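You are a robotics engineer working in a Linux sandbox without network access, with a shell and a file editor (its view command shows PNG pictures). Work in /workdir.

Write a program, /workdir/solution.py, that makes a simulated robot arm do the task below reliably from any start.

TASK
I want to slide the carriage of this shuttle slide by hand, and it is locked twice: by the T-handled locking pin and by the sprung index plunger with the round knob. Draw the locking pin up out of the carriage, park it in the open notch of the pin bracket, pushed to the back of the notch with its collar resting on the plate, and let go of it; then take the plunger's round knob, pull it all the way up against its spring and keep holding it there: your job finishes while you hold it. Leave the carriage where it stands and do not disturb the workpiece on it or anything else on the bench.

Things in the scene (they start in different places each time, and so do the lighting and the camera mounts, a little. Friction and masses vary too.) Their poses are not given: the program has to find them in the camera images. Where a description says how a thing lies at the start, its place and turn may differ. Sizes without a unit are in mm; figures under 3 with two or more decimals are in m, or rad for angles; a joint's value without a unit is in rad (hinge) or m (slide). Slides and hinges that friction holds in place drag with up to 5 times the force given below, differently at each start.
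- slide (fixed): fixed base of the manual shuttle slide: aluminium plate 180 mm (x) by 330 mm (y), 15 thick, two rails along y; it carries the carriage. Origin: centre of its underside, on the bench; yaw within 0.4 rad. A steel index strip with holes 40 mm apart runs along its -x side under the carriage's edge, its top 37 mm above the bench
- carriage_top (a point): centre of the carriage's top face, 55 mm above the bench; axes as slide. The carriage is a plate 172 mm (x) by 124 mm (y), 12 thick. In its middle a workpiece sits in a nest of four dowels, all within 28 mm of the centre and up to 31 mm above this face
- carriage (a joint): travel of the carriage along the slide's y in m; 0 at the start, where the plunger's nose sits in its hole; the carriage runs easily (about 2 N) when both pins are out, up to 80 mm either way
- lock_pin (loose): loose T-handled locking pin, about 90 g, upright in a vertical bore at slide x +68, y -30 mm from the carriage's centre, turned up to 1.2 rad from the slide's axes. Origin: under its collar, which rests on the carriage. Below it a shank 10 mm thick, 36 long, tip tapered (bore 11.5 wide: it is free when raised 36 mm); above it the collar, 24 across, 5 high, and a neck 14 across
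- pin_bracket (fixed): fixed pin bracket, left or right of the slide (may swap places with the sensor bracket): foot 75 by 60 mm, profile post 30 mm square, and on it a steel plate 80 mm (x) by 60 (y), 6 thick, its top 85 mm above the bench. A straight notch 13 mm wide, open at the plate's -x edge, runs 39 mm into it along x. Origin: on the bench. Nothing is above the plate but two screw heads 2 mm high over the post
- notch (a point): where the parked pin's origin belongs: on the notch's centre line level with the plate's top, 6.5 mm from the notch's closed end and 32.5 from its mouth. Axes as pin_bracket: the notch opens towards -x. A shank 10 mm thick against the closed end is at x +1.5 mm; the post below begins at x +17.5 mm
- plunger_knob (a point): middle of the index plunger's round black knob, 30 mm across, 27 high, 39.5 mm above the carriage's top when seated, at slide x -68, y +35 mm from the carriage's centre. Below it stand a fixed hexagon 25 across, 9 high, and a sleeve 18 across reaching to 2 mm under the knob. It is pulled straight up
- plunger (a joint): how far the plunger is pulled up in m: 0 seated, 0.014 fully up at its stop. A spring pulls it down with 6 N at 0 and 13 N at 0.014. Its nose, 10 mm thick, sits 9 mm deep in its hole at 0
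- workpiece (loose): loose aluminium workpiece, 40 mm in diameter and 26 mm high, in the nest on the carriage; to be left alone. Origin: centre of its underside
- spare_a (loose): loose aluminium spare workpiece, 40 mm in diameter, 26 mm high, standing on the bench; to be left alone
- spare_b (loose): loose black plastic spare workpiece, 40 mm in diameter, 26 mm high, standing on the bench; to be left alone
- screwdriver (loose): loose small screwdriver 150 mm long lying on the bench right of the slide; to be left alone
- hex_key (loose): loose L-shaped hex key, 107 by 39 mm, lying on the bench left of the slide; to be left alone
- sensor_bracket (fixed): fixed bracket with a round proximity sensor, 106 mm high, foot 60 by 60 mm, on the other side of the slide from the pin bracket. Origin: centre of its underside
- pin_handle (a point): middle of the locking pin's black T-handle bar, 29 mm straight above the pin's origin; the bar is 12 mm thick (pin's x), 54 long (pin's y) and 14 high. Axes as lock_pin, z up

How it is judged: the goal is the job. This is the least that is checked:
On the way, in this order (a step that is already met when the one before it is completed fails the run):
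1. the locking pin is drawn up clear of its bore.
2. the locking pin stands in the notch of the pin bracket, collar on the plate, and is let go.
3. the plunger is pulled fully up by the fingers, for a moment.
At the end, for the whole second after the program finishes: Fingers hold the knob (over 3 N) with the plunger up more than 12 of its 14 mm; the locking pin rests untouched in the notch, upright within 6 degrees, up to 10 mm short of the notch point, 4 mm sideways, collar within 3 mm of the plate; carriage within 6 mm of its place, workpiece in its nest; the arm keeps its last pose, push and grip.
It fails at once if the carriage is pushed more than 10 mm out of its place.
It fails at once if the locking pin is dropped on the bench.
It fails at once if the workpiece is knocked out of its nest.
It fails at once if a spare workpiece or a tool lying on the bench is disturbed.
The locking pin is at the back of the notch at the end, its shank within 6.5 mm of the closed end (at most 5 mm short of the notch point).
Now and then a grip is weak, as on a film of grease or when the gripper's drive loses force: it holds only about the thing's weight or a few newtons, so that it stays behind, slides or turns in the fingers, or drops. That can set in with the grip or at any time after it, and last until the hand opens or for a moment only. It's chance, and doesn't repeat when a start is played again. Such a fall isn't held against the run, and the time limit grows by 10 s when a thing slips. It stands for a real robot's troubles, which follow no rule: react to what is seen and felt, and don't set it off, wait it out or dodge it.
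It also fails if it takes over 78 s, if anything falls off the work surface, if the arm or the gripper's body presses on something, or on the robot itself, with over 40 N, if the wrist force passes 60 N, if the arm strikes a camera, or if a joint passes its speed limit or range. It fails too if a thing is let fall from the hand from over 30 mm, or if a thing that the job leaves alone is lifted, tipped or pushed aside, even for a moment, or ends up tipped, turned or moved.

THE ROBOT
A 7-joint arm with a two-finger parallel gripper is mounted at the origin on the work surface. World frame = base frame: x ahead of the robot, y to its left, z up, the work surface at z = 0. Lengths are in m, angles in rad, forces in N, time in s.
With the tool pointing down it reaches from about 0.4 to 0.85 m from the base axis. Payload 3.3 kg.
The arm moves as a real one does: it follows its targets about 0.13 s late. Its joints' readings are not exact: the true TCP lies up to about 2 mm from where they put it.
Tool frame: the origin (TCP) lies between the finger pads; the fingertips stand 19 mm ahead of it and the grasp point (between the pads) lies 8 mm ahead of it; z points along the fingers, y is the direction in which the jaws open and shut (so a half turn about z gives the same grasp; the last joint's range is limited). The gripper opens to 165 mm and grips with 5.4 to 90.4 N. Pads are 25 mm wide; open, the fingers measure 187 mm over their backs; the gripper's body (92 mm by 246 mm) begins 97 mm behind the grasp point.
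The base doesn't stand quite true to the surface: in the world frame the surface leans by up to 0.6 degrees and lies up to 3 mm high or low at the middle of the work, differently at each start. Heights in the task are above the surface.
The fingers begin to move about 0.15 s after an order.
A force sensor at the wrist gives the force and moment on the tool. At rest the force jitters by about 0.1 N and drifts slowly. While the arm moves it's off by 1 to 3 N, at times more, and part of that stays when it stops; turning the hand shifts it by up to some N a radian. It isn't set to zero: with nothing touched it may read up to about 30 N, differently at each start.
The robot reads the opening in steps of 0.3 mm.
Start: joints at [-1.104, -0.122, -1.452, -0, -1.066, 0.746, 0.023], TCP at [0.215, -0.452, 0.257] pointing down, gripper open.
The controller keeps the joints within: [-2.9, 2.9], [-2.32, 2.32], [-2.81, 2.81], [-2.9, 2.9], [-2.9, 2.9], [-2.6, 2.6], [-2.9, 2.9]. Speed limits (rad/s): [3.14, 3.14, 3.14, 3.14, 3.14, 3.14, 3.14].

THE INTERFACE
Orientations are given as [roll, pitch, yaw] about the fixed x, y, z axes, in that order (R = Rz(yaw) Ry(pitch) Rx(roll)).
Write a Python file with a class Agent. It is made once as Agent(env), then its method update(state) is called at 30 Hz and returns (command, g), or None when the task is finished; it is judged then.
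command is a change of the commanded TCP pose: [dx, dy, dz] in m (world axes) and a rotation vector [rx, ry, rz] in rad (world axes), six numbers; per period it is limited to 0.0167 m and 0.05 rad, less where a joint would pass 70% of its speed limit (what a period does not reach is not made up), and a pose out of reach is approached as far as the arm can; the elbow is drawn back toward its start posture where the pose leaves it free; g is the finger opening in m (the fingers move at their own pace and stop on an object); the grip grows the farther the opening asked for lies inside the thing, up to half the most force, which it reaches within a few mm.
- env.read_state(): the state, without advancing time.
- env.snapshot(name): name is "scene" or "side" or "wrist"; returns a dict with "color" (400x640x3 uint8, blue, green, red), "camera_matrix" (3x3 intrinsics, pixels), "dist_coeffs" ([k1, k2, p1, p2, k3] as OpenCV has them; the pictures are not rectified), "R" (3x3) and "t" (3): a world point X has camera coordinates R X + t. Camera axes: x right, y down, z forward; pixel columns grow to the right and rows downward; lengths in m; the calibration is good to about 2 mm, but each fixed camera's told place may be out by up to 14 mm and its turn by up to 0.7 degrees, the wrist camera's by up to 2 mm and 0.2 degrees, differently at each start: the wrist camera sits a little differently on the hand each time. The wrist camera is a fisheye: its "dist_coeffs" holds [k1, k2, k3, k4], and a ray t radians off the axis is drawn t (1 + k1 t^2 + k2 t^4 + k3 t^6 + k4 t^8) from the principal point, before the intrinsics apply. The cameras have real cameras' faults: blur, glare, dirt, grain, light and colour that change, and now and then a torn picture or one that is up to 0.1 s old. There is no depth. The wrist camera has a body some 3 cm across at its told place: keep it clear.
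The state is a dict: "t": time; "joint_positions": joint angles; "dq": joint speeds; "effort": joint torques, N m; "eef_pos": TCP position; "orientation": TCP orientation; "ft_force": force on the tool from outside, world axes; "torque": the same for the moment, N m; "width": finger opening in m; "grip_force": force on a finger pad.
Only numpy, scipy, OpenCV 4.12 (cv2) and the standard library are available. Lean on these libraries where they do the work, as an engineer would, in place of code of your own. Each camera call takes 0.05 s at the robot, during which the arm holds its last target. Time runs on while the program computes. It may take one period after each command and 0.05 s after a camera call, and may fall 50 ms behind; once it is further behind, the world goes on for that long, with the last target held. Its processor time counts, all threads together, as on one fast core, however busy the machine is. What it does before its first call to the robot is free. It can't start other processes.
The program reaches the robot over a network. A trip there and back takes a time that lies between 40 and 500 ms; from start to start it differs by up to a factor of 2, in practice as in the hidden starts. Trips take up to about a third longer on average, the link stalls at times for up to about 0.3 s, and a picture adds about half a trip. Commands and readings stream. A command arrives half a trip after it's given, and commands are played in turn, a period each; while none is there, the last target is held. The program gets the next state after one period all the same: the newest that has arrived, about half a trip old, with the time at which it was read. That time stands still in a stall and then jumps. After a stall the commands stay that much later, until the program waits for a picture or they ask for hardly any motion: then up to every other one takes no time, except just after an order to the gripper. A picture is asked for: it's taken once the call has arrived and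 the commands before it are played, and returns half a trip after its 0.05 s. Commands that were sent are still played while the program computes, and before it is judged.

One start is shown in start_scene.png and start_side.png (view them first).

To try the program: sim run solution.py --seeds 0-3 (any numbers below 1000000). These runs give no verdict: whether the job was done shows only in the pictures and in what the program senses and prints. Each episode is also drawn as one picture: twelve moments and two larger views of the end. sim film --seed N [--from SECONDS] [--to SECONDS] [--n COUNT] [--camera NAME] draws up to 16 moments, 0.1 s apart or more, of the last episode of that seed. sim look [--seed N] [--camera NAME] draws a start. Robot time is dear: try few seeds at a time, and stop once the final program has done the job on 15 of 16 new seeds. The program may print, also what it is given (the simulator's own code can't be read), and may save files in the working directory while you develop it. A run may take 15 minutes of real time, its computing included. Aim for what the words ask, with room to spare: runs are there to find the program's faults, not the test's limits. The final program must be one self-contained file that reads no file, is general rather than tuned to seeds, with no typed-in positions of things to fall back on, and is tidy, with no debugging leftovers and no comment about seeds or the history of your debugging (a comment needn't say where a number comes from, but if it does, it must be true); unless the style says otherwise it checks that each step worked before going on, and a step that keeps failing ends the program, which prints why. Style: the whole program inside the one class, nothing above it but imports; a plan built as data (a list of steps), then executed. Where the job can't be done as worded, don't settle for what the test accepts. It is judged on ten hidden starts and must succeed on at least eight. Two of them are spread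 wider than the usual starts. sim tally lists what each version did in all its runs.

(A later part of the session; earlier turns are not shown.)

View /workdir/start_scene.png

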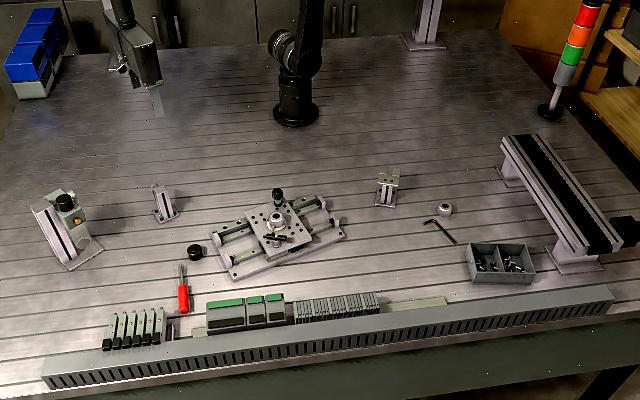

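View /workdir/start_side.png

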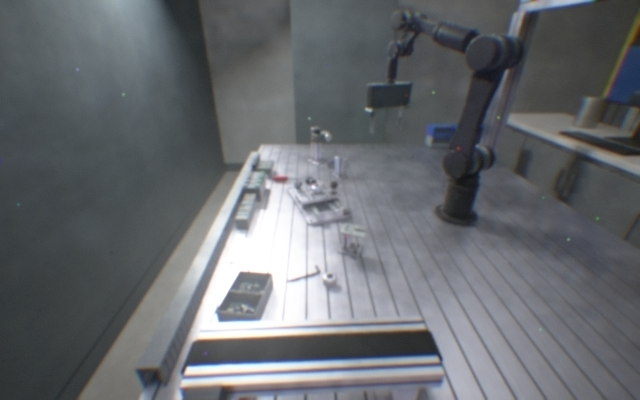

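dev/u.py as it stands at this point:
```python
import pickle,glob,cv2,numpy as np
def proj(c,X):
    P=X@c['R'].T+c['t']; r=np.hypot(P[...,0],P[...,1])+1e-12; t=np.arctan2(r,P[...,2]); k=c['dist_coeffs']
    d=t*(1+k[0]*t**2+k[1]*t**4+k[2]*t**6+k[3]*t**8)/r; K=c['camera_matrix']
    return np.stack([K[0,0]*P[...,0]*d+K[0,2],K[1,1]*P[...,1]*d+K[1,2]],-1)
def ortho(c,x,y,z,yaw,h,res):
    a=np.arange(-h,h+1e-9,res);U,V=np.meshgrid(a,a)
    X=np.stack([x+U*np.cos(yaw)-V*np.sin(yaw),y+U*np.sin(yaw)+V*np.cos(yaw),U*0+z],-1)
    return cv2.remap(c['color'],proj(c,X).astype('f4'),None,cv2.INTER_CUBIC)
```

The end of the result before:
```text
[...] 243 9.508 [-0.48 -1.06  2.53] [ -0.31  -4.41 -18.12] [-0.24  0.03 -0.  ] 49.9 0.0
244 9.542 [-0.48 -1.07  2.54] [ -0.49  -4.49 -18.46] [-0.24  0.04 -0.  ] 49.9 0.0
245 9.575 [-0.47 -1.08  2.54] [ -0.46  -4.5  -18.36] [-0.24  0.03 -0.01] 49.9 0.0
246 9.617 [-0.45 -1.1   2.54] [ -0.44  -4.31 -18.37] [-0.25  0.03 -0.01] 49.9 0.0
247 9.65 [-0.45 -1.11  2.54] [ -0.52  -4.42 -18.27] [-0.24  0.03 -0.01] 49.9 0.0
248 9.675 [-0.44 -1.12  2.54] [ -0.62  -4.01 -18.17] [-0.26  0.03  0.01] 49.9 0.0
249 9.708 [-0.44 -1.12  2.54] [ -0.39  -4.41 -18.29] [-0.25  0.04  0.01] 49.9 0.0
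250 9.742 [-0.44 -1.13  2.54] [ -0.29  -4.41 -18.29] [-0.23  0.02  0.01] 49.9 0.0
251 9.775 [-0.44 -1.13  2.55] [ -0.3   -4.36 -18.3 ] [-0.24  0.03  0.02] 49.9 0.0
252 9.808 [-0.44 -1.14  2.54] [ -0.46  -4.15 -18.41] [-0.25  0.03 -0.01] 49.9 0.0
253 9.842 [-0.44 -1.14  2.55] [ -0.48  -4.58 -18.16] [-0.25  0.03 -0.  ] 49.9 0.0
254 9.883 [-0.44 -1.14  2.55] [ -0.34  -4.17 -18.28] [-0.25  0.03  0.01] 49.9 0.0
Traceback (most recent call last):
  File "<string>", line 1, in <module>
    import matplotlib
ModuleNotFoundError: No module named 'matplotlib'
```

```bash
cd /workdir; cat > dev/vis.py <<'E'
import cv2
import numpy as np
from scipy.optimize import least_squares
from scipy.spatial import cKDTree
from scipy.spatial.transform import Rotation


class Agent:
    CARRIAGE_TOP = 0.055
    PLATE_TOP = 0.085
    CARRIAGE_SCREWS = np.array([(x, y, 0.5) for x in (-51, -29, 29, 51) for y in (-48, -24, 24, 48)]) / 1000
    PLATE_SCREWS = np.array([(32.5, -9, 1.5), (32.5, 9, 1.5)]) / 1000
    PLATE_OUTLINE = np.array([(-32.5, -30), (47.5, -30), (47.5, 30), (-32.5, 30),
                              (-32.5, 6.5), (6.5, 6.5), (6.5, -6.5), (-32.5, -6.5)]) / 1000
    PIN_SEAT = np.array([0.068, -0.030, 0.0])
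    HAND_OUTLINE = np.array([(0, 335), (115, 254), (195, 254), (262, 254), (284, 205), (284, 182), (388, 182),
                             (388, 235), (400, 252), (535, 248), (640, 310), (640, 400), (0, 400)])

    def make_view(self, shot):
        grey = cv2.cvtColor(shot["color"], cv2.COLOR_BGR2GRAY)
        ring = np.array([[1, 1, 1], [1, 0, 1], [1, 1, 1]], np.uint8)
        grey = np.clip(grey, cv2.erode(grey, ring), cv2.dilate(grey, ring))
        image = np.log(grey.astype(np.float32) + 8)
        cv2.fillPoly(image, [self.HAND_OUTLINE], float("nan"))
        return {"image": image, "K": np.array(shot["camera_matrix"], float), "D": np.array(shot["dist_coeffs"], float),
                "R": np.array(shot["R"], float), "t": np.array(shot["t"], float)}

    @staticmethod
    def place(pose, points):
        return Rotation.from_euler("z", pose[3]).apply(points) + pose[:3]

    @staticmethod
    def camera(view, mount):
        turn = Rotation.from_rotvec(mount[3:]).as_matrix()
        return turn @ view["R"], turn @ view["t"] + mount[:3]

    def project(self, view, points, mount):
        R, t = self.camera(view, mount)
        rays = points @ R.T + t
        return cv2.fisheye.distortPoints((rays[:, :2] / rays[:, 2:])[None], view["K"], view["D"])[0]

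    def top_view(self, view, pose, half, step):
        R, t = self.camera(view, self.mount)
        n = np.round(np.array(half) / step).astype(int)
        corner, right, down = self.place(pose, np.array([[-n[0], -n[1], 0], [1 - n[0], -n[1], 0], [-n[0], 1 - n[1], 0]]) * step)
        to_ray = np.column_stack([R @ (right - corner), R @ (down - corner), R @ corner + t])
        maps = cv2.fisheye.initUndistortRectifyMap(view["K"], view["D"], np.linalg.inv(to_ray), np.eye(3),
                                                   tuple(2 * n + 1), cv2.CV_32FC1)
        return cv2.remap(view["image"], *maps, cv2.INTER_LINEAR, borderValue=float("nan"))

    def dark_dots(self, view, pose, half, radius):
        step = 0.001
        flat = cv2.GaussianBlur(self.top_view(view, pose, half, step), (5, 5), 1.0)
        hidden = np.isnan(flat)
        flat[hidden] = 0
        reach = int(round((radius + 0.003) / step))
        ring = cv2.circle(np.zeros((2 * reach + 1,) * 2, np.uint8), (reach, reach), reach, 1)
        contrast = cv2.erode(flat, ring) - cv2.dilate(flat, cv2.getStructuringElement(cv2.MORPH_ELLIPSE, (3, 3)))
        contrast[hidden] = 0
        centres = cv2.connectedComponentsWithStats((contrast > 0.08).astype(np.uint8))[3][1:]
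        local = (centres - (np.array(flat.shape[::-1]) - 1) / 2) * step
        return self.place(pose, np.column_stack([local, np.zeros(len(local))]))

    def find_carriage(self, view):
        dots = self.dark_dots(view, np.array([0.6, 0, self.CARRIAGE_TOP, 0]), (0.3, 0.3), 0.0045)
        best, pose = 0, None
        for yaw in np.arange(-0.8, 0.8, 0.025) if len(dots) else ():
            votes = (dots[:, None] - self.place(np.array([0, 0, 0, yaw]), self.CARRIAGE_SCREWS)).reshape(-1, 3)
            tree = cKDTree(votes)
            gaps = tree.query(votes, k=16, distance_upper_bound=0.005)[0]
            support = np.clip(1 - (gaps / 0.005) ** 2, 0, 1).sum(axis=1)
            if support.max() > best:
                best = support.max()
                pose = np.append(votes[tree.query_ball_point(votes[support.argmax()], 0.005)].mean(axis=0), yaw)
        return best, pose

    def outline_score(self, view, pose):
        step, half = 0.0005, 0.06
        flat = cv2.GaussianBlur(self.top_view(view, pose, (half, half), step), (5, 5), 1.0)
        slopes = [np.abs(np.nan_to_num(cv2.Sobel(flat, cv2.CV_32F, *d, scale=0.125))) for d in ((1, 0), (0, 1))]
        score = []
        corners = np.round((self.PLATE_OUTLINE + half) / step).astype(int)
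        for a, b in zip(corners, np.roll(corners, -1, axis=0)):
            (x0, y0), (x1, y1) = np.minimum(a, b), np.maximum(a, b)
            across, along = slopes if x0 == x1 else slopes[::-1]
            part = np.s_[y0:y1 + 1, x0:x1 + 1]
            score.append(((across[part] - along[part]) / (across[part] + along[part] + 0.008)).ravel())
        return np.concatenate(score).mean()

    def find_notch(self, view, carriage):
        centre = -view["R"].T @ view["t"]
        dots = self.dark_dots(view, np.array([centre[0] + 0.05, centre[1], self.PLATE_TOP + 0.0015, 0]), (0.2, 0.3), 0.0035)
        found = []
        for i, j in cKDTree(dots).query_pairs(0.020):
            low, high = sorted((dots[i], dots[j]), key=lambda dot: dot[1])
            middle, span = (low + high) / 2, high - low
            if np.linalg.norm(span) < 0.016 or np.linalg.norm(middle[:2] - carriage[:2]) < 0.13:
                continue
            yaws = np.arctan2(-span[0], span[1]) + np.linspace(-0.09, 0.09, 13)
            poses = [np.append(self.place(np.append(middle, yaw), -self.PLATE_SCREWS.mean(axis=0)), yaw) for yaw in yaws]
            found.append(max(((self.outline_score(view, pose), pose) for pose in poses), key=lambda f: f[0]))
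        return sorted(found, key=lambda f: -f[0])
E
cat > dev/t1.py <<'E'
import sys,time;sys.path.insert(0,'dev')
from u import *
from vis import Agent
np.set_printoptions(precision=4,suppress=True,linewidth=200)
a=Agent();a.mount=np.zeros(6)
for f in sorted(glob.glob('data/p1_*')):
    S,L=pickle.load(open(f,'rb'));print(f)
    V=[a.make_view(c) for c in S[1:]]
    C=[]
    for v in V:
        t=time.time();C.append(a.find_carriage(v));print(' car',C[-1],time.time()-t)
    c=max(C,key=lambda c:c[0])[1]
    for v in V:
        t=time.time();print(' notch',a.find_notch(v,c),time.time()-t)
E
python3 dev/t1.py
```

```text
data/p1_2221795.pkl
 car (np.float64(13.495507830844385), array([ 0.5331, -0.0155,  0.0545, -0.325 ])) 0.04412984848022461
 car (np.float64(4.948147287102684), array([ 0.6066, -0.0402,  0.0545, -0.325 ])) 0.031280517578125
 car (np.float64(12.621408920514703), array([ 0.5276, -0.0141,  0.0545, -0.325 ])) 0.06027412414550781
 car (np.float64(2.9907238198534443), array([ 0.6301,  0.0269,  0.0545, -0.35  ])) 0.027193307876586914
 car (np.float64(3.203511447904804), array([ 0.55  ,  0.0511,  0.0545, -0.25  ])) 0.024958133697509766
 notch [(np.float32(0.13590181), array([ 0.4481, -0.3013,  0.085 ,  0.0819])), (np.float32(0.013634735), array([ 0.5148, -0.2154,  0.085 , -0.0389]))] 0.06406784057617188
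 notch [] 0.008925437927246094
 notch [] 0.008318424224853516
 notch [] 0.008400440216064453
 notch [] 0.008458852767944336
data/p1_2221802.pkl
 car (np.float64(14.585379759956831), array([ 0.5343, -0.0309,  0.0545,  0.075 ])) 0.06877684593200684
 car (np.float64(4.9360395616471475), array([ 0.6127, -0.0243,  0.0545,  0.075 ])) 0.04734039306640625
 car (np.float64(15.397961327956805), array([ 0.5296, -0.0274,  0.0545,  0.05  ])) 0.05875897407531738
 car (np.float64(2.9762130987883175), array([ 0.6339, -0.0243,  0.0545,  0.05  ])) 0.028509140014648438
 car (np.float64(2.9728470904410793), array([ 0.6339, -0.0243,  0.0545,  0.05  ])) 0.030598163604736328
 notch [] 0.00892949104309082
 notch [] 0.00780177116394043
 notch [(np.float32(0.11210025), array([0.4312, 0.3111, 0.085 , 0.4522]))] 0.03209853172302246
 notch [(np.float32(0.03183815), array([ 0.78  ,  0.3212,  0.085 , -1.2878])), (np.float32(0.020978622), array([0.7535, 0.2678, 0.085 , 0.8859]))] 0.06092405319213867
 notch [(np.float32(-0.014768756), array([0.8455, 0.2702, 0.085 , 1.5386]))] 0.03592514991760254
data/p1_2221804.pkl
 car (np.float64(12.756120171305026), array([0.5937, 0.1087, 0.0545, 0.35  ])) 0.04052329063415527
 car (np.float64(14.818425208706753), array([0.5914, 0.1093, 0.0545, 0.35  ])) 0.0595250129699707
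 car (np.float64(15.78275637156613), array([0.5892, 0.1086, 0.0545, 0.35  ])) 0.055730342864990234
 car (np.float64(14.841307452212444), array([0.5914, 0.1091, 0.0545, 0.35  ])) 0.04660534858703613
 car (np.float64(14.803406465401997), array([0.5914, 0.1091, 0.0545, 0.35  ])) 0.05665707588195801
 notch [(np.float32(0.0022148837), array([ 0.4605, -0.2761,  0.085 ,  1.0895]))] 0.039046287536621094
 notch [(np.float32(0.01375032), array([ 0.5753, -0.0269,  0.085 , -0.0055]))] 0.03663945198059082
 notch [(np.float32(0.47197527), array([ 0.4525,  0.3953,  0.085 , -0.0705]))] 0.03817272186279297
 notch [(np.float32(0.0028568013), array([ 0.6354, -0.0112,  0.085 , -0.3683]))] 0.041515350341796875
 notch [(np.float32(0.056605965), array([ 0.844 ,  0.337 ,  0.085 , -1.3854])), (np.float32(-0.01950024), array([ 0.6352, -0.0123,  0.085 , -0.3596]))] 0.0867774486541748
data/p1_2221806.pkl
 car (np.float64(15.250805812072308), array([ 0.6312,  0.081 ,  0.0545, -0.35  ])) 0.04428839683532715
 car (np.float64(15.538078914011098), array([ 0.6288,  0.0802,  0.0545, -0.35  ])) 0.04770612716674805
 car (np.float64(12.572687957314908), array([ 0.6272,  0.0789,  0.0545, -0.325 ])) 0.04802441596984863
 car (np.float64(14.449858846156122), array([ 0.6287,  0.0801,  0.0545, -0.35  ])) 0.05951833724975586
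 car (np.float64(14.520389066249319), array([ 0.6287,  0.0802,  0.0545, -0.35  ])) 0.06285905838012695
 notch [(np.float32(0.038831457), array([ 0.5298,  0.0119,  0.085 , -1.2369])), (np.float32(-0.12249739), array([ 0.4709, -0.1007,  0.085 ,  0.1268]))] 0.0900120735168457
 notch [(np.float32(0.09396847), array([0.6991, 0.1478, 0.085 , 0.7763])), (np.float32(0.041087307), array([ 0.628 , -0.2526,  0.085 , -1.1151])), (np.float32(0.0071377098), array([ 0.6202, -0.3165,  0.085 ,  1.3604])), (np.float32(-0.006609413), array([ 0.4966, -0.1259,  0.085 , -0.7885]))] 0.1697068214416504
 notch [(np.float32(0.51723987), array([ 0.4656,  0.4113,  0.085 , -0.139 ])), (np.float32(0.047994763), array([ 0.5003,  0.0594,  0.085 , -1.3308])), (np.float32(-0.030733833), array([ 0.6569,  0.2487,  0.085 , -0.618 ]))] 0.1286602020263672
 notch [(np.float32(0.07237837), array([ 0.5206, -0.1697,  0.085 ,  0.4422]))] 0.05119061470031738
 notch [(np.float32(0.01896458), array([ 0.5004, -0.12  ,  0.085 , -0.8016]))] 0.05105113983154297
```

```bash
cd /workdir; cat > dev/p2.py <<'E'

class Base(Agent): pass
import pickle,time
class Agent(Base):
    def __init__(s,env):
        s.env=env; s.gen=s.run(); s.g=0.04; s.shots=[]; s.log=[]; s.mount=np.zeros(6); s.tag=''
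    def update(s,st):
        s.st=st; s.log.append((st,getattr(s,'p',None),s.tag))
        r=next(s.gen,None)
        if r is None: pickle.dump((s.shots,s.log),open('data/p2_%d.pkl'%(time.time()*10%1e7),'wb'))
        return r
    def move(s,p,yaw,v=0.45):
        R=Rotation.from_euler('xyz',[np.pi,0,yaw]); dp=np.array(p)-s.p; dr=(R*s.R.inv()).as_rotvec()
        n=int(30*max(1.6*np.linalg.norm(dp)/v,1.6*np.linalg.norm(dr)/1.4,.5))
        u=np.linspace(0,1,n+1); u=np.diff(u-np.sin(2*np.pi*u)/2/np.pi*.0-(np.cos(np.pi*u)-1)/2-u)
        for k in u:
            s.p=s.p+dp*k
            yield np.r_[dp*k,dr*k],s.g
        s.R=R
    def wait(s,t):
        for _ in range(int(t*30)): yield np.zeros(6),s.g
    def shot(s,p,y,tag):
        yield from s.move(p,y); yield from s.wait(.35)
        c=s.env.snapshot('wrist'); c['st']=s.env.read_state(); c['name']=tag; s.shots.append(c)
        return s.make_view(c)
    def run(s):
        s.p=np.array(s.st['eef_pos']); s.R=Rotation.from_euler('xyz',s.st['orientation'])
        V=[]
        for p in [(.3,-.32,.2),(.42,0,.22),(.3,.32,.2)]:
            V.append((yield from s.shot(p,np.pi,'survey')))
        c=max((s.find_carriage(v) for v in V),key=lambda f:f[0]); print(c); c=c[1]
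        N=sorted(sum((s.find_notch(v,c) for v in V),[]),key=lambda f:-f[0]); print(N[:3]); n=N[0][1]
        for pose,d,tag in((n,.095,'notch'),(c,.105,'car')):
            for a in(-.8,0,.8):
                y=pose[3]+a
                yield from s.shot([pose[0]-d*np.cos(y),pose[1]-d*np.sin(y),.15],np.pi+y,tag)
        print(s.st['t'])
E
cat dev/vis.py dev/p2.py > dev/run.py; sim run dev/run.py --seeds 5-8
```

```text
seed 5: ran (18.99 s, 0.22 s of it while the program computed)
  peaks (forces smoothed over 0.04 s; joint_speed as a share of its limit): {'wrist_N': 2.95, 'joint_speed': 0.63}
  printed:
    (np.float64(15.610772513528932), array([ 0.55320083, -0.06319982,  0.0545    , -0.3       ]))
    [(np.float32(0.40618232), array([ 0.40486649, -0.32541028,  0.085     ,  0.42803197])), (np.float32(0.021638965), array([ 0.4322734 , -0.11978182,  0.085     , -0.96032133])), (np.float32(0.015516017), array([ 0.41554692, -0.20945635,  0.085     , -1.39932255]))]
    17.3583
seed 6: ran (18.64 s, 0.24 s of it while the program computed)
  peaks (forces smoothed over 0.04 s; joint_speed as a share of its limit): {'wrist_N': 4.83, 'joint_speed': 0.7}
  printed:
    (np.float64(14.794795924677024), array([ 0.57041312, -0.05726113,  0.0545    , -0.35      ]))
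    [(np.float32(0.38255596), array([ 0.41031767, -0.41224243,  0.085     , -0.21060124])), (np.float32(0.20492153), array([0.50230714, 0.11966272, 0.085     , 1.52429762])), (np.float32(0.05223067), array([ 0.55887205,  0.11372209,  0.085     , -1.39410748]))]
    16.9583
seed 7: ran (18.12 s, 0.29 s of it while the program computed)
  peaks (forces smoothed over 0.04 s; joint_speed as a share of its limit): {'wrist_N': 2.91, 'joint_speed': 0.52}
  printed:
    (np.float64(13.431113418964127), array([ 0.65516932, -0.05855257,  0.0545    , -0.225     ]))
    [(np.float32(0.6092313), array([0.50243474, 0.21375943, 0.085     , 0.05478   ])), (np.float32(0.52743167), array([0.5036757 , 0.21719954, 0.085     , 0.05132593])), (np.float32(0.12904178), array([ 0.55082402, -0.13648032,  0.085     , -1.36970284]))]
    16.3667
seed 8: ran (17.51 s, 0.19 s of it while the program computed)
  peaks (forces smoothed over 0.04 s; joint_speed as a share of its limit): {'wrist_N': 5.33, 'joint_speed': 0.51}
  printed:
    (np.float64(14.89627746416977), array([0.57714231, 0.11012566, 0.0545    , 0.225     ]))
    [(np.float32(0.4679961), array([ 0.44074895,  0.36186246,  0.085     , -0.07574166]))]
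    15.7417
seed 5 drawn, picture: /workdir/pics/film_9_5.png
seed 6 drawn, picture: /workdir/pics/film_9_6.png
seed 7 drawn, picture: /workdir/pics/film_9_7.png
seed 8 drawn, picture: /workdir/pics/film_9_8.png
4 run
```

```bash
cd /workdir; python3 -c "
import sys;sys.path.insert(0,'dev')
from u import *
R=[]
for f in sorted(glob.glob('data/p2_*')):
    S,L=pickle.load(open(f,'rb'))
    R.append(np.hstack([c['color'][:280,160:480] for c in S[3:]]))
cv2.imwrite('m.png',np.vstack(R))
"
```

View /workdir/m.png

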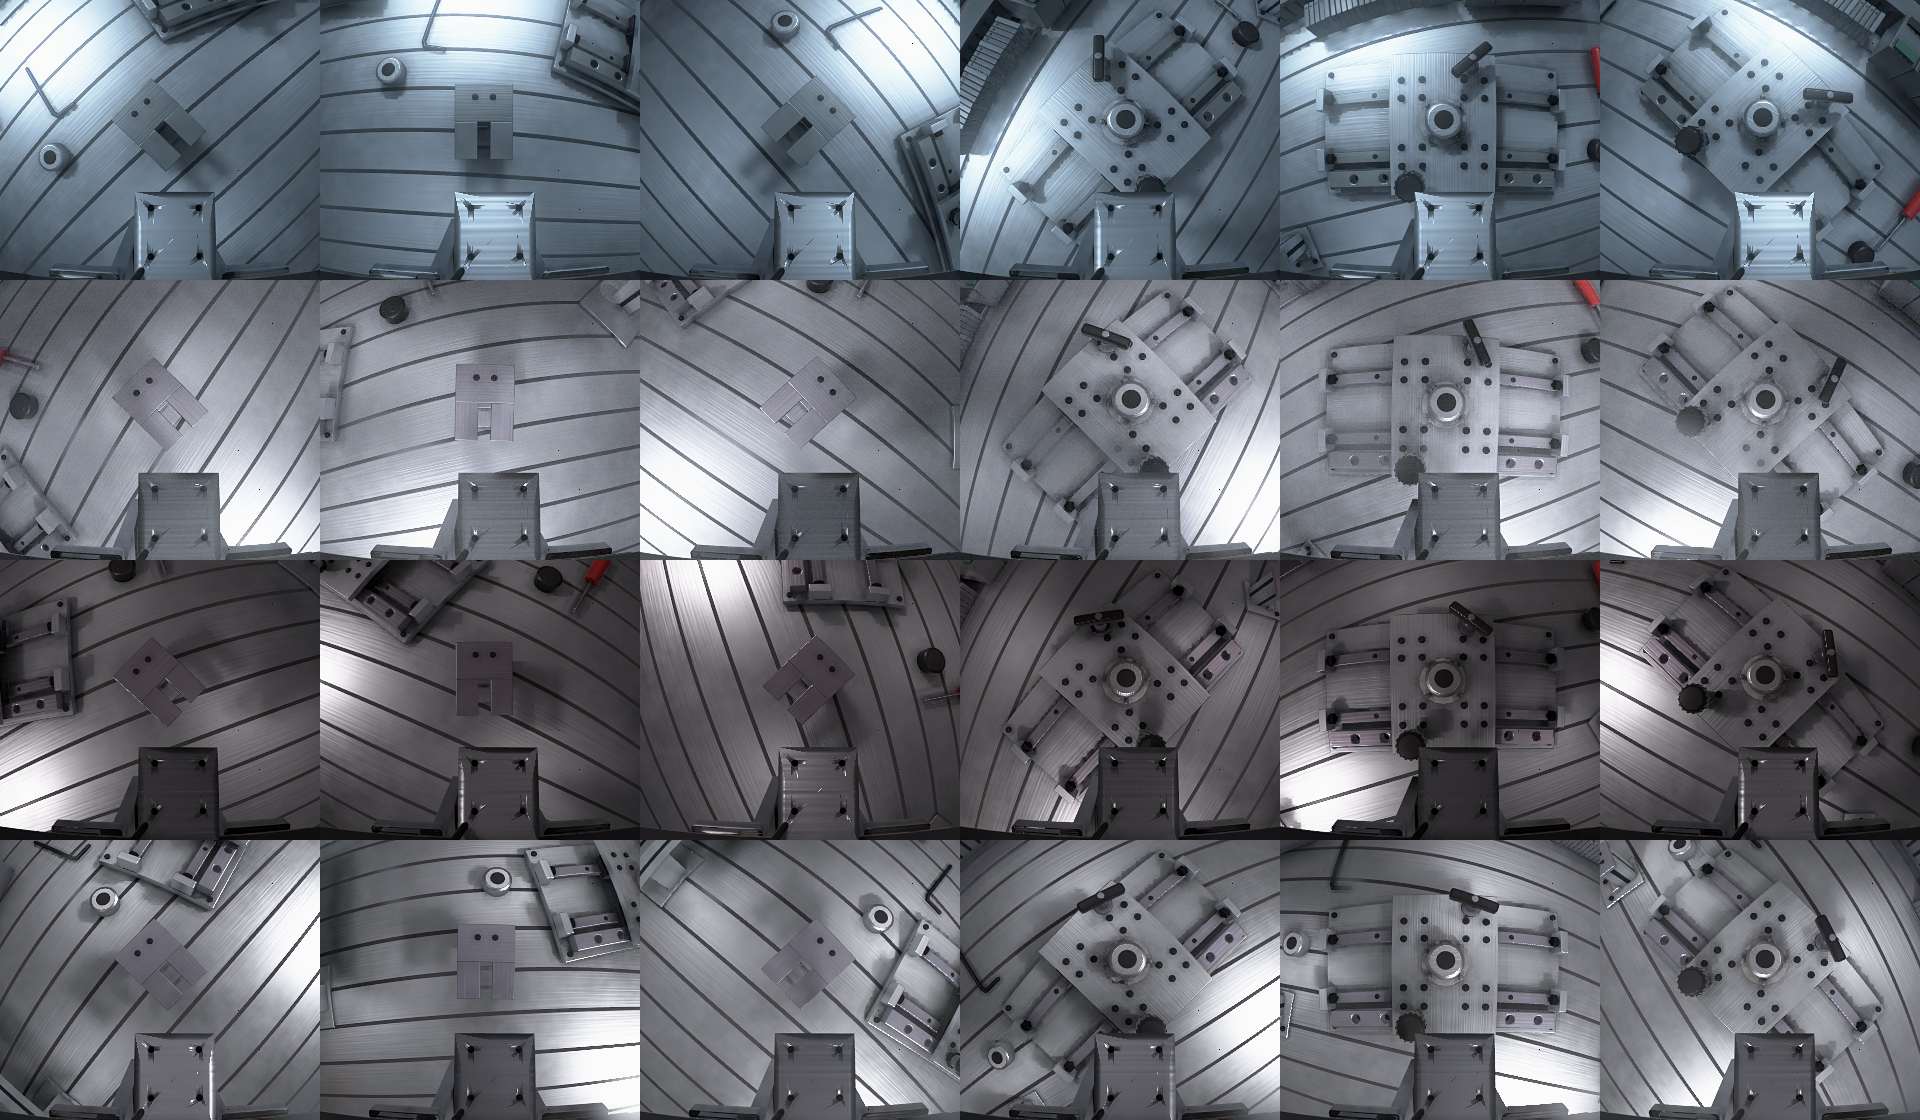

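```bash
cd /workdir; cat >> dev/vis.py <<'E'

    def sight_screws(self, view, pose, screws, radius):
        """The pixels at which the screws of a part at about this pose are seen, NaN for those that are not."""
        pixels = np.full((len(screws), 2), np.nan)
        step = 0.0004
        expected = self.place(pose, screws)
        dots = self.dark_dots(view, np.append(expected.mean(axis=0), 0), (0.09, 0.09), radius)
        gaps, nearest = cKDTree(dots).query(expected, distance_upper_bound=0.008)
        for k in np.flatnonzero(np.isfinite(gaps)):
            centre = dots[nearest[k]].copy()
            patch = np.exp(self.top_view(view, np.append(centre, 0), (radius + 0.004,) * 2, step))
            offsets = (np.stack(np.indices(patch.shape)[::-1], axis=-1) - len(patch) // 2) * step
            reach = np.linalg.norm(offsets, axis=-1)
            dark, light = np.median(patch[reach < radius / 2]), np.median(patch[reach > radius + 0.002])
            if not light > dark:
                continue
            cover = np.clip(0.5 + 1.5 * ((light + dark) / 2 - patch) / (light - dark), 0, 1) * (reach < radius + 0.0025)
            if 0.65 < cover.sum() * step ** 2 / (np.pi * radius ** 2) < 1.35:
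                centre[:2] += np.tensordot(cover, offsets, 2) / cover.sum()
                pixels[k] = self.project(view, centre[None], self.mount)
        return pixels
E
cat > dev/t2.py <<'E'
import sys,time;sys.path.insert(0,'dev')
from u import *
from vis import *
np.set_printoptions(precision=2,suppress=True,linewidth=200)
a=Agent();a.mount=np.zeros(6)
def fit(obs,c,n,free=False):
    def res(x,raw=False):
        r=[]
        for i,(v,k,px) in enumerate(obs):
            P=a.place(x[6:10],a.CARRIAGE_SCREWS) if k==0 else a.place(x[10:14],a.PLATE_SCREWS)
            r.append((a.project(v,P+x[14+3*i:17+3*i],x[:6])-px))
        if raw:return r
        r=np.nan_to_num(np.concatenate(r).ravel())/.15
        return np.r_[r,x[:3]/.0012,x[3:6]/.003,x[14:]/.0002,(x[12]-x[8]-.03)/.003]
    x0=np.r_[np.zeros(6),c,n,np.zeros(3*len(obs))]
    s=least_squares(res,x0,loss='soft_l1',x_scale=.001)
    return s.x,res(s.x,True),s
ALL=[]
for f in sorted(glob.glob('data/p2_*')):
    S,L=pickle.load(open(f,'rb'));print(f)
    V=[a.make_view(c) for c in S]
    c=a.find_carriage(V[7])[1]; N=a.find_notch(V[4],c);n=N[0][1];print([a.find_notch(v,c)[0][0] for v in V[3:6]])
    on=[(v,1,a.sight_screws(v,n,a.PLATE_SCREWS,.0035)) for v in V[3:6]+[V[0 if n[1]<0 else 2]]]
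    oc=[(v,0,a.sight_screws(v,c,a.CARRIAGE_SCREWS,.0044)) for v in V[6:9]+[V[1]]]
    print([np.isfinite(o[2][:,0]).sum().item() for o in on+oc])
    for name,obs in(('all',on+oc),('close',on[:3]+oc[:3]),('ends',[on[0],on[2],on[3],oc[0],oc[2],oc[3]]),('a',[on[0],on[3],oc[0],oc[1]]),('b',[on[2],on[3],oc[2],oc[1]]),('c',[on[1],on[3],oc[2],oc[0]])):
        t=time.time();x,r,s=fit(obs,c,n)
        print(name,x[:14]*1000,np.array([np.sqrt(np.nanmean(q**2)) for q in r]),np.abs(x[14:]).max().round(5),round(time.time()-t,2))
        if name=='all':
            ALL.append(r[5]);print('  sd',1000*np.sqrt(np.diag(np.linalg.inv(s.jac.T@s.jac)))[:14])
            ys=np.linspace(-.04,.04,17);a.mount=x[:6];m=a.place(x[10:14],a.PLATE_SCREWS).mean(0)
            print('  edge yaw',[ys[np.argmax([a.outline_score(o[0],np.append(a.place(np.append(m,x[13]+y),-a.PLATE_SCREWS.mean(0)),x[13]+y)) for y in ys])].round(3).item() for o in on]);a.mount=np.zeros(6)
print(np.nanmean(ALL,0).T)
E
python3 dev/t2.py
```

```text
data/p2_2224175.pkl
[np.float32(0.62196445), np.float32(0.66498196), np.float32(0.5424433)]
[2, 2, 2, 2, 15, 15, 15, 12]
all [   0.36    0.46    0.11    2.66   -5.73    2.11  653.12  -58.57   58.18 -219.91  501.76  214.1    87.38   51.97] [0.03 0.08 0.07 0.08 0.26 0.31 0.32 0.18] 0.00028 0.15
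  sd [0.68 0.59 1.18 1.85 2.67 1.48 0.19 0.19 1.25 1.97 0.23 0.31 1.48 7.57]
  edge yaw [0.005, -0.005, -0.005, 0.005]
close [  -0.34    0.13    0.03    1.09   -2.33   -0.43  653.16  -58.61   58.23 -223.03  501.52  214.05   89.38   49.49] [0.03 0.04 0.02 0.27 0.31 0.32] 0.00028 0.1
ends [   0.43    0.37    0.09    2.27   -5.89    1.9   653.12  -58.58   58.39 -220.35  501.77  214.08   87.3    51.  ] [0.03 0.07 0.07 0.26 0.32 0.18] 0.00019 0.09
a [  -0.28   -0.07   -0.02    0.35   -3.41    1.86  653.19  -58.63   57.91 -220.85  501.82  213.99   86.94   46.64] [0.04 0.05 0.26 0.31] 6e-05 0.05
b [  -0.34   -0.13   -0.04   -0.3    -2.52    2.32  653.28  -58.41   58.5  -219.76  501.71  214.35   87.55   50.15] [0.07 0.05 0.32 0.31] 0.00016 0.07
c [  -0.07   -0.15   -0.04   -0.06   -4.2     2.44  653.17  -58.62   58.49 -219.99  501.7   214.21   87.65   49.93] [0.08 0.05 0.32 0.27] 0.00019 0.06
data/p2_2224192.pkl
[np.float32(0.46754697), np.float32(0.4923266), np.float32(0.39935133)]
[2, 2, 2, 2, 14, 14, 14, 14]
all [   0.14   -0.54   -0.13   -0.97   -0.63   -0.13  565.22  -59.79   59.83 -357.38  409.38 -410.22   89.02 -232.49] [0.05 0.03 0.03 0.01 0.26 0.35 0.29 0.15] 0.00018 0.24
  sd [0.53 0.61 1.19 1.96 1.92 2.03 0.2  0.2  1.24 2.22 0.23 0.29 1.52 7.15]
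  edge yaw [0.01, 0.0, -0.015, 0.015]
close [  -0.23   -0.3    -0.08   -0.15    0.76    0.47  565.27  -59.8    59.79 -357.3   409.35 -410.21   89.43 -232.29] [0.04 0.03 0.03 0.26 0.35 0.29] 0.00016 0.11
ends [   0.27   -0.42   -0.11   -0.62   -0.98   -0.54  565.18  -59.82   59.84 -357.51  409.33 -410.17   89.17 -233.53] [0.05 0.02 0.01 0.27 0.29 0.15] 0.0002 0.16
a [  -0.23   -0.44   -0.1     0.11    0.33    1.32  565.05  -59.68   59.67 -356.67  409.26 -410.01   89.16 -232.76] [0.05 0.02 0.26 0.34] 7e-05 0.06
b [  -0.02   -0.19   -0.05   -0.55    0.15   -0.54  565.55  -59.83   59.92 -357.86  409.43 -410.06   89.22 -233.56] [0.01 0.02 0.29 0.35] 5e-05 0.09
c [   0.21   -0.37   -0.09   -0.36   -0.37    0.89  565.26  -59.74   59.84 -356.44  409.55 -410.1    88.61 -230.77] [0.01 0.02 0.29 0.26] 7e-05 0.06
data/p2_2224198.pkl
[np.float32(0.52548426), np.float32(0.51515114), np.float32(0.489073)]
[2, 2, 2, 2, 14, 16, 14, 16]
all [   0.41   -1.13   -0.24    3.07   -1.76    1.9   551.22  -63.22   54.2  -286.27  403.42 -325.13   81.69  434.5 ] [0.05 0.02 0.05 0.04 0.2  0.3  0.29 0.23] 0.00026 0.31
  sd [0.57 0.75 1.22 2.38 2.14 3.12 0.22 0.22 1.3  3.36 0.31 0.3  2.02 7.82]
  edge yaw [0.0, -0.005, -0.015, -0.02]
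close [   0.22   -0.99   -0.22    3.4    -0.28    0.37  551.35  -63.21   54.21 -288.25  403.43 -325.06   81.54  433.67] [0.05 0.02 0.05 0.2  0.3  0.29] 0.00027 0.23
ends [   0.26   -1.13   -0.24    2.98   -1.09    1.38  551.16  -63.24   53.99 -286.68  403.42 -325.14   82.    434.3 ] [0.05 0.06 0.04 0.19 0.29 0.23] 0.00035 0.16
a [   0.41   -1.36   -0.23    2.11   -0.49    0.14  551.35  -63.09   54.2  -288.89  403.61 -325.01   82.04  433.98] [0.04 0.04 0.2  0.3 ] 0.0002 0.11
b [  -0.03   -0.52   -0.14    5.01    0.47    0.22  551.43  -63.31   54.42 -288.39  403.13 -325.05   82.61  429.28] [0.06 0.04 0.28 0.29] 0.00011 0.15
c [   0.45   -0.7    -0.15    4.17   -0.19    0.01  551.43  -63.13   53.92 -288.26  403.35 -324.83   82.07  429.57] [0.03 0.03 0.29 0.19] 0.00014 0.1
data/p2_2224212.pkl
[np.float32(0.5265784), np.float32(0.5402105), np.float32(0.50546086)]
[2, 2, 2, 2, 15, 15, 15, 15]
all [ -0.69   0.04   0.01   0.48  -2.3    7.   575.39 109.1   56.57 230.92 440.33 361.73  85.5  -79.17] [0.04 0.02 0.02 0.02 0.24 0.17 0.2  0.17] 0.00031 0.22
  sd [0.51 0.61 1.17 1.92 2.12 2.79 0.2  0.19 1.22 3.1  0.27 0.29 1.65 7.51]
  edge yaw [-0.005, 0.01, -0.005, 0.0]
close [ -0.48  -0.25  -0.06  -0.9   -0.66  -0.07 575.36 109.1   56.58 223.55 440.35 361.77  85.63 -86.19] [0.04 0.03 0.02 0.24 0.16 0.2 ] 0.00017 0.14
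ends [ -0.77   0.1    0.03   0.76  -1.76   6.34 575.42 109.07  56.57 230.03 440.29 361.69  85.66 -79.55] [0.04 0.03 0.02 0.24 0.2  0.17] 0.00033 0.12
a [ -0.21  -0.05  -0.01  -0.14  -1.04  -0.2  575.34 109.3   56.48 223.4  440.55 361.66  85.6  -86.67] [0.03 0.01 0.24 0.16] 3e-05 0.09
b [ -0.65  -0.12  -0.04  -0.32  -0.7    1.41 575.4  109.01  56.63 225.31 440.46 361.68  85.51 -84.43] [0.03 0.03 0.19 0.16] 0.00011 0.1
c [ -0.65   0.21   0.05   0.2   -0.23   1.32 575.45 109.14  56.53 224.59 440.64 361.81  85.41 -86.38] [0.03 0.03 0.2  0.24] 7e-05 0.08
[[ 0.03 -0.03  0.6  -0.19  0.04  0.27 -0.01  0.02  0.    0.03 -0.24 -0.03  0.11 -0.68 -0.09  0.02]
 [-0.04 -0.03 -0.52 -0.13  0.    0.42  0.11 -0.    0.02 -0.12 -0.18 -0.02  0.24  0.78  0.02  0.06]]
```

```bash
cd /workdir; cat > solution.py <<'E'
from collections import deque

import cv2
import numpy as np
from scipy.optimize import least_squares
from scipy.spatial import cKDTree
from scipy.spatial.transform import Rotation


class Agent:
    """Parks the slide's locking pin in its bracket, then holds the index plunger up.

    Lengths are in m. A part's pose is [x, y, z, yaw]. Each step of the plan is a generator
    that yields one command a period and raises StepFailed if its check does not pass.
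    """

    class StepFailed(Exception):
        pass

    RATE = 30
    UP = np.array([0.0, 0.0, 1.0])
    FINGERTIP = 0.019

    CARRIAGE_TOP = 0.055
    CARRIAGE_SCREWS = np.array([(x, y, 0.5) for x in (-51, -29, 29, 51) for y in (-48, -24, 24, 48)]) / 1000
    PIN_SEAT = np.array([0.068, -0.030, 0.0])
    KNOB = np.array([-0.068, 0.035, 0.0395])
    PLATE_TOP = 0.085
    PLATE_SCREWS = np.array([(32.5, -9, 1.5), (32.5, 9, 1.5)]) / 1000
    PLATE_OUTLINE = np.array([(-32.5, -30), (47.5, -30), (47.5, 30), (-32.5, 30),
                              (-32.5, 6.5), (6.5, 6.5), (6.5, -6.5), (-32.5, -6.5)]) / 1000
    SHANK = 0.036
    PIN_GRIP = 0.010 + FINGERTIP

    HAND_OUTLINE = np.array([(0, 335), (115, 254), (195, 254), (262, 254), (284, 205), (284, 182), (388, 182),
                             (388, 235), (400, 252), (535, 248), (640, 310), (640, 400), (0, 400)])
    LOOKOUTS = [(0.30, -0.32, 0.20), (0.42, 0.0, 0.22), (0.30, 0.32, 0.20)]
    HOVER = 0.15
    CARRY = 0.20

    def __init__(self, env):
        self.env = env
        self.state = None
        self.forces = deque(maxlen=9)
        self.goal = self.heading = None
        self.opening = 0.04
        self.mount = np.zeros(6)
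        self.sightings = []
        self.poses = {}
        self.plan = [
            ("search", self.search),
            ("measure", self.measure),
            ("grip pin", self.grip_pin),
            ("draw pin", self.draw_pin),
            ("carry", self.carry_pin),
            ("lower", self.lower_pin),
            ("push", self.push_pin),
            ("release", self.release_pin),
            ("grip knob", self.grip_knob),
            ("pull", self.pull_knob),
        ]
        self.commands = self.execute()

    def update(self, state):
        self.state = state
        self.forces.append(np.array(state["ft_force"]))
        return next(self.commands, None)

    def execute(self):
        self.goal = self.position()
        self.heading = self.state["orientation"][2] % (2 * np.pi) - np.pi
        level = Rotation.from_euler("xyz", [np.pi, 0, np.pi + self.heading]) * Rotation.from_euler("xyz", self.state["orientation"]).inv()
        yield np.append(np.zeros(3), level.as_rotvec()), self.opening
        for name, step in self.plan:
            self.note(name)
            try:
                yield from step()
            except self.StepFailed as fault:
                print(name, fault)
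                return

    def note(self, *a):
        print(round(self.state["t"], 2), *a)
        self.tag = a[0]

    def require(self, condition, fault):
        if not condition:
            raise self.StepFailed(fault)

    # ---- steps

    def search(self):
        views = []
        for lookout in self.LOOKOUTS:
            yield from self.move(lookout, 0.0)
            views.append((yield from self.look()))
            support, carriage, seen = max(((*self.find_carriage(view), view) for view in views), key=lambda f: f[0])
            if support < 9.5:
                continue
            notches = [(*found, view) for view in views for found in self.find_notch(view, carriage)]
            score, notch, view = max(notches, key=lambda f: f[0], default=(0, None, None))
            if score > 0.3:
                self.poses = {"carriage": carriage, "notch": notch}
                self.sight("carriage", seen)
                self.sight("notch", view)
                return
        raise self.StepFailed("not found")

    def measure(self):
        for part, distance in (("notch", 0.095), ("carriage", 0.105)):
            pose = self.poses[part]
            turns = (-0.8, 0.8) if self.heading < pose[3] else (0.8, -0.8)
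            views = []
            for turn in turns:
                heading = pose[3] + turn
                yield from self.move(np.append(pose[:2] - distance * self.axis(heading)[:2], self.HOVER), heading)
                views.append((yield from self.look()))
                self.sight(part, views[-1])
        self.fit()
        self.pin = self.find_handle(views, self.place(self.poses["carriage"], self.PIN_SEAT))
        self.note("fit", self.poses, self.mount, self.pin)

    def grip_pin(self):
        heading = (self.pin[3] + np.pi) % np.pi - np.pi / 2
        self.opening = 0.04
        yield from self.move(np.append(self.pin[:2], self.HOVER - 0.01), heading)
        yield from self.settle()
        self.tare()
        self.require(not (yield from self.probe(-self.UP, self.goal[2] - self.pin[2] - self.PIN_GRIP, 0.04, 6)), "hit")
        yield from self.wait(0.3)
        self.tare()
        self.opening = 0.0
        yield from self.wait(0.9)
        self.note("gripped", self.state["width"], self.state["grip_force"], self.force())
        yield from self.relax(0.6)

    def draw_pin(self):
        self.require(not (yield from self.probe(self.UP, self.SHANK + 0.006, 0.03, 15, yielding=True)), "jam")
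        yield from self.move(np.append(self.goal[:2], self.CARRY), self.heading)

    def carry_pin(self):
        notch = self.poses["notch"]
        over = self.place(notch, np.array([-0.008, 0, 0]))
        yield from self.move(np.append(over[:2], self.CARRY), notch[3])
        yield from self.move(over + self.UP * (self.PIN_GRIP + self.SHANK + 0.014), notch[3])
        yield from self.settle()
        self.tare()

    def lower_pin(self):
        hit = yield from self.probe(-self.UP, self.SHANK + 0.014 - 0.005, 0.02, 4, yielding=True)
        self.note("lowered", hit)
        hit = yield from self.probe(-self.UP, 0.01, 0.006, 3, yielding=True)
        self.note("seated", hit, (self.goal - self.poses["notch"][:3]) * 1000)
        yield from self.wait(0.5)

    def push_pin(self):
        yield from self.move(self.goal + 0.001 * self.UP, self.heading)
        yield from self.wait(0.3)
        self.tare()
        hit = yield from self.probe(self.axis(self.heading), 0.016, 0.006, 3)
        self.note("pushed", hit, (self.goal - self.poses["notch"][:3]) * 1000)
        yield from self.wait(0.5)
        yield from self.move(self.goal - 0.001 * self.UP, self.heading)

    def release_pin(self):
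        self.opening = 0.04
        yield from self.wait(0.8)
        yield from self.move(np.append(self.goal[:2], self.HOVER + 0.01), self.heading)
        notch = self.poses["notch"]
        yield from self.move(np.append(notch[:2] - 0.08 * self.axis(notch[3])[:2], self.HOVER + 0.01), notch[3])
        view = yield from self.look()

    def grip_knob(self):
        carriage = self.poses["carriage"]
        knob = self.place(carriage, self.KNOB)
        self.opening = 0.055
        yield from self.move(np.append(knob[:2], self.HOVER), carriage[3])
        yield from self.settle()
        self.tare()
        self.require(not (yield from self.probe(-self.UP, self.goal[2] - knob[2] - 0.009, 0.04, 6)), "hit")
        yield from self.wait(0.3)
        self.tare()
        self.opening = 0.0
        yield from self.wait(0.9)
        self.note("gripped", self.state["width"], self.state["grip_force"], self.force())
        yield from self.relax(0.6)

    def pull_knob(self):
        start = self.position()
        hit = yield from self.probe(self.UP, 0.022, 0.007, 18, back_off=False)
        self.note("pulled", hit, self.position() - start, self.force())
        yield from self.wait(2)
        self.note("held", hit, self.position() - start, self.force())

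    # ---- motion

    def position(self):
        return np.array(self.state["eef_pos"], float)

    @staticmethod
    def axis(heading):
        return np.array([np.cos(heading), np.sin(heading), 0.0])

    def tare(self):
        self.zero = np.mean(self.forces, axis=0)

    def force(self):
        return np.mean(list(self.forces)[-2:], axis=0) - self.zero

    def command(self, shift=np.zeros(3), turn=0.0, trim=np.zeros(3)):
        self.goal = self.goal + shift
        self.heading += turn
        return np.append(shift + trim, self.UP * turn), self.opening

    def wait(self, seconds):
        for _ in range(round(seconds * self.RATE)):
            yield self.command()

    def move(self, target, heading, speed=0.42):
        shift, turn = np.asarray(target) - self.goal, heading - self.heading
        length = np.linalg.norm(shift)
        seconds = max(np.pi / 2 * length / speed, np.pi / 2 * abs(turn) / 1.35, 2 * np.sqrt(length), 0.1)
        for part in np.diff(-np.cos(np.linspace(0, np.pi, int(seconds * self.RATE) + 2)) / 2):
            yield self.command(shift * part, turn * part)

    def settle(self):
        yield from self.wait(0.4)
        for _ in range(self.RATE):
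            error = self.goal - self.position()
            if np.linalg.norm(error) < 0.0004:
                break
            yield self.command(trim=0.06 * error)

    def give(self, direction):
        side = self.force() - direction * (self.force() @ direction)
        size = np.linalg.norm(side)
        return side / max(size, 1e-6) * np.clip(size - 1.5, 0, 15) * 0.0002 / self.RATE

    def relax(self, seconds):
        for _ in range(round(seconds * self.RATE)):
            yield self.command(self.give(np.zeros(3)))

    def probe(self, direction, distance, speed, limit, yielding=False, back_off=True):
        steps = int(np.ceil(distance / speed * self.RATE))
        for _ in range(steps):
            if -self.force() @ direction > limit:
                if back_off:
                    yield self.command(direction * ((self.position() - self.goal) @ direction))
                return True
            yield self.command(direction * distance / steps + (self.give(direction) if yielding else 0))
        return False

    def look(self):
        yield from self.wait(0.35)
        return self.make_view(self.env.snapshot("wrist"))

    # ---- vision

    def screws(self, part):
        return (self.CARRIAGE_SCREWS, 0.0044) if part == "carriage" else (self.PLATE_SCREWS, 0.0035)

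    def sight(self, part, view):
        pixels = self.sight_screws(view, self.poses[part], *self.screws(part))
        self.sightings.append((part, view, pixels))
        return np.isfinite(pixels[:, 0]).mean()

    def fit(self):
        def misfit(x):
            poses = {"carriage": x[6:10], "notch": x[10:14]}
            errors = [self.project(view, self.place(poses[part], self.screws(part)[0]) + play, x[:6]) - pixels
                      for (part, view, pixels), play in zip(self.sightings, x[14:].reshape(-1, 3))]
            rise = x[12] - x[8] - (self.PLATE_TOP - self.CARRIAGE_TOP)
            return np.concatenate([np.nan_to_num(np.concatenate(errors).ravel()) / 0.15,
                                   x[:3] / 0.0012, x[3:6] / 0.003, x[14:] / 0.0002, [rise / 0.003]])

        start = np.concatenate([self.mount, self.poses["carriage"], self.poses["notch"], np.zeros(3 * len(self.sightings))])
        x = least_squares(misfit, start, loss="soft_l1", x_scale=0.001, ftol=1e-4).x
        self.mount, self.poses = x[:6], {"carriage": x[6:10], "notch": x[10:14]}

    def find_handle(self, views, seat):
        along = np.concatenate([np.arange(-0.023, -0.007, 0.002), np.arange(0.009, 0.025, 0.002)])
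        step, half = 0.001, 0.04
        flats = [self.top_view(view, np.append(seat + 0.033 * self.UP, 0), (half, half), step) for view in views]
        yaws = np.arange(-np.pi / 2, np.pi / 2, 0.02)
        contrast = []
        for yaw in yaws:
            grid = (np.multiply.outer([-0.012, -0.003, 0, 0.003, 0.012], self.axis(yaw)[:2])[:, None]
                    + np.multiply.outer(along, self.axis(yaw + np.pi / 2)[:2]) + half) / step
            rows = np.array([cv2.remap(flat, grid.astype(np.float32), None, cv2.INTER_LINEAR) for flat in flats])
            contrast.append(np.nanmean(rows[:, [0, 4]].mean(axis=1) - rows[:, 1:4].max(axis=1)))
        contrast = np.array(contrast)
        best = contrast > 0.8 * contrast.max()
        yaw = np.angle(np.sum(np.exp(2j * yaws[best]))) / 2
        self.note("handle", contrast.max(), yaw, best.sum())
        return np.append(seat, yaw)

E
sed -n '/def make_view/,$p' dev/vis.py >> solution.py
cat > dev/wrap.py <<'E'

Base=Agent
import pickle,time
np.set_printoptions(precision=4,suppress=True,linewidth=200)
class Agent(Base):
    def __init__(s,env):
        s.shots=[];s.log=[];s.tag=''
        class E:
            def snapshot(_,n):
                c=env.snapshot(n); c=dict(c); c['name']=s.tag; c['st']=s.state; s.shots.append(c); return c
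            def read_state(_): return env.read_state()
        s.fn='data/r_%d.pkl'%(time.time()*100%1e8); print(s.fn)
        s.f=open(s.fn,'wb'); s.ns=0
        Base.__init__(s,E())
    def update(s,st):
        r=Base.update(s,st)
        pickle.dump(('L',st,s.goal,s.heading,s.tag,getattr(s,'zero',np.zeros(3)),s.opening),s.f)
        for c in s.shots[s.ns:]: pickle.dump(('S',c),s.f)
        s.ns=len(s.shots); s.f.flush()
        return r
E
cat >> dev/u.py <<'E'
def load(fn):
    f=open(fn,'rb');S=[];L=[]
    while 1:
        try:r=pickle.load(f)
        except EOFError:break
        (S.append(r[1]) if r[0]=='S' else L.append(r[1:]))
    return S,L
E
cat > dev/lg.py <<'E'
import sys;sys.path.insert(0,'dev')
from u import *
S,L=load(sys.argv[1]);t0,t1,k=float(sys.argv[2]),float(sys.argv[3]),int(sys.argv[4])
f=lambda v,p=1:' '.join(f'{x:6.{p}f}' for x in v)
for st,g,h,tag,z,op in L[::k]:
    if t0<=st['t']<=t1:
        c,s=np.cos(h),np.sin(h);R=np.array([[c,s,0],[-s,c,0],[0,0,1]])
        print(f"{st['t']:6.2f} {tag[:9]:9s} p{f(st['eef_pos']*1000)} e{f(R@(st['eef_pos']-g)*1000)} F{f(R@(st['ft_force']-z))} T{f(R@st['torque'],2)} w {st['width']*1000:5.1f} {st['grip_force']:4.1f}")
E
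cat > dev/go.sh <<'E'
cd /workdir; cat solution.py dev/wrap.py > dev/run.py; sim run dev/run.py --seeds $1
E
bash dev/go.sh 5-6
```

```text
seed 5: ran (43.31 s, 0.24 s of it while the program computed)
  peaks (forces smoothed over 0.04 s; joint_speed as a share of its limit): {'wrist_N': 30.96, 'joint_speed': 0.58}
  printed:
    data/r_22252845.pkl
    0.0 search
    1.63 measure
    9.57 handle 0.6666179 -0.9777291487912557 9
    9.57 fit {'carriage': array([ 0.5514, -0.0634,  0.0539, -0.2793]), 'notch': array([ 0.4036, -0.3252,  0.0814,  0.4433])} [-0.0003 -0.0012 -0.0002  0.0027 -0.0014  0.0098] [ 0.6085 -0.1109  0.0539 -0.9777]
    9.57 grip pin
    15.96 gripped 0.012877999999999999 45.19328847527504 [-0.2841  0.0969  0.0482]
    16.56 draw pin
    18.53 carry
    21.5 lower
    23.77 lowered False
    25.03 seated True [-7.2266 -3.4317 29.2326]
    25.53 push
    28.57 pushed True [ 2.6755  1.2705 30.2326]
    29.2 release
    31.39 grip knob
    36.73 gripped 0.02877 45.191201015584284 [0.0591 1.5324 0.9606]
    37.19 pull
    39.86 pulled True [-0.0002 -0.      0.0142] [  5.3188  -0.1209 -19.0628]
    41.86 held True [-0.0002 -0.      0.0143] [  8.2717  -0.5443 -29.8934]
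seed 6: ran (41.17 s, 0.25 s of it while the program computed)
  peaks (forces smoothed over 0.04 s; joint_speed as a share of its limit): {'wrist_N': 27.97, 'joint_speed': 0.5}
  printed:
    data/r_22252863.pkl
    0.0 search
    1.63 measure
    10.29 handle 0.7257593 -1.5342480632294797 14
    10.29 fit {'carriage': array([ 0.5652, -0.0598,  0.0597, -0.3515]), 'notch': array([ 0.4096, -0.4102,  0.0883, -0.227 ])} [-0.0001 -0.0004 -0.0001 -0.0001 -0.0016  0.0061] [ 0.6187 -0.1114  0.0597 -1.5342]
    10.29 grip pin
    15.35 gripped 0.012603999999999999 45.20109370350838 [-0.2884 -0.1454  1.3256]
    15.95 draw pin
    17.88 carry
    20.15 lower
    22.42 lowered False
    23.28 seated True [-7.7947  1.8007 31.2807]
    23.78 push
    26.82 pushed True [ 2.4039 -0.5553 32.2807]
    27.44 release
    29.62 grip knob
    34.67 gripped 0.02877 45.20198289999826 [-0.2839 -0.2449  1.2807]
    35.28 pull
    37.72 pulled True [-0.0001 -0.      0.0142] [  4.5813  -0.5327 -18.967 ]
    39.71 held True [-0.0001 -0.      0.0143] [  6.8894  -0.6937 -27.3467]
seed 5 drawn, picture: /workdir/pics/film_11_5.png
seed 6 drawn, picture: /workdir/pics/film_11_6.png
2 run
```

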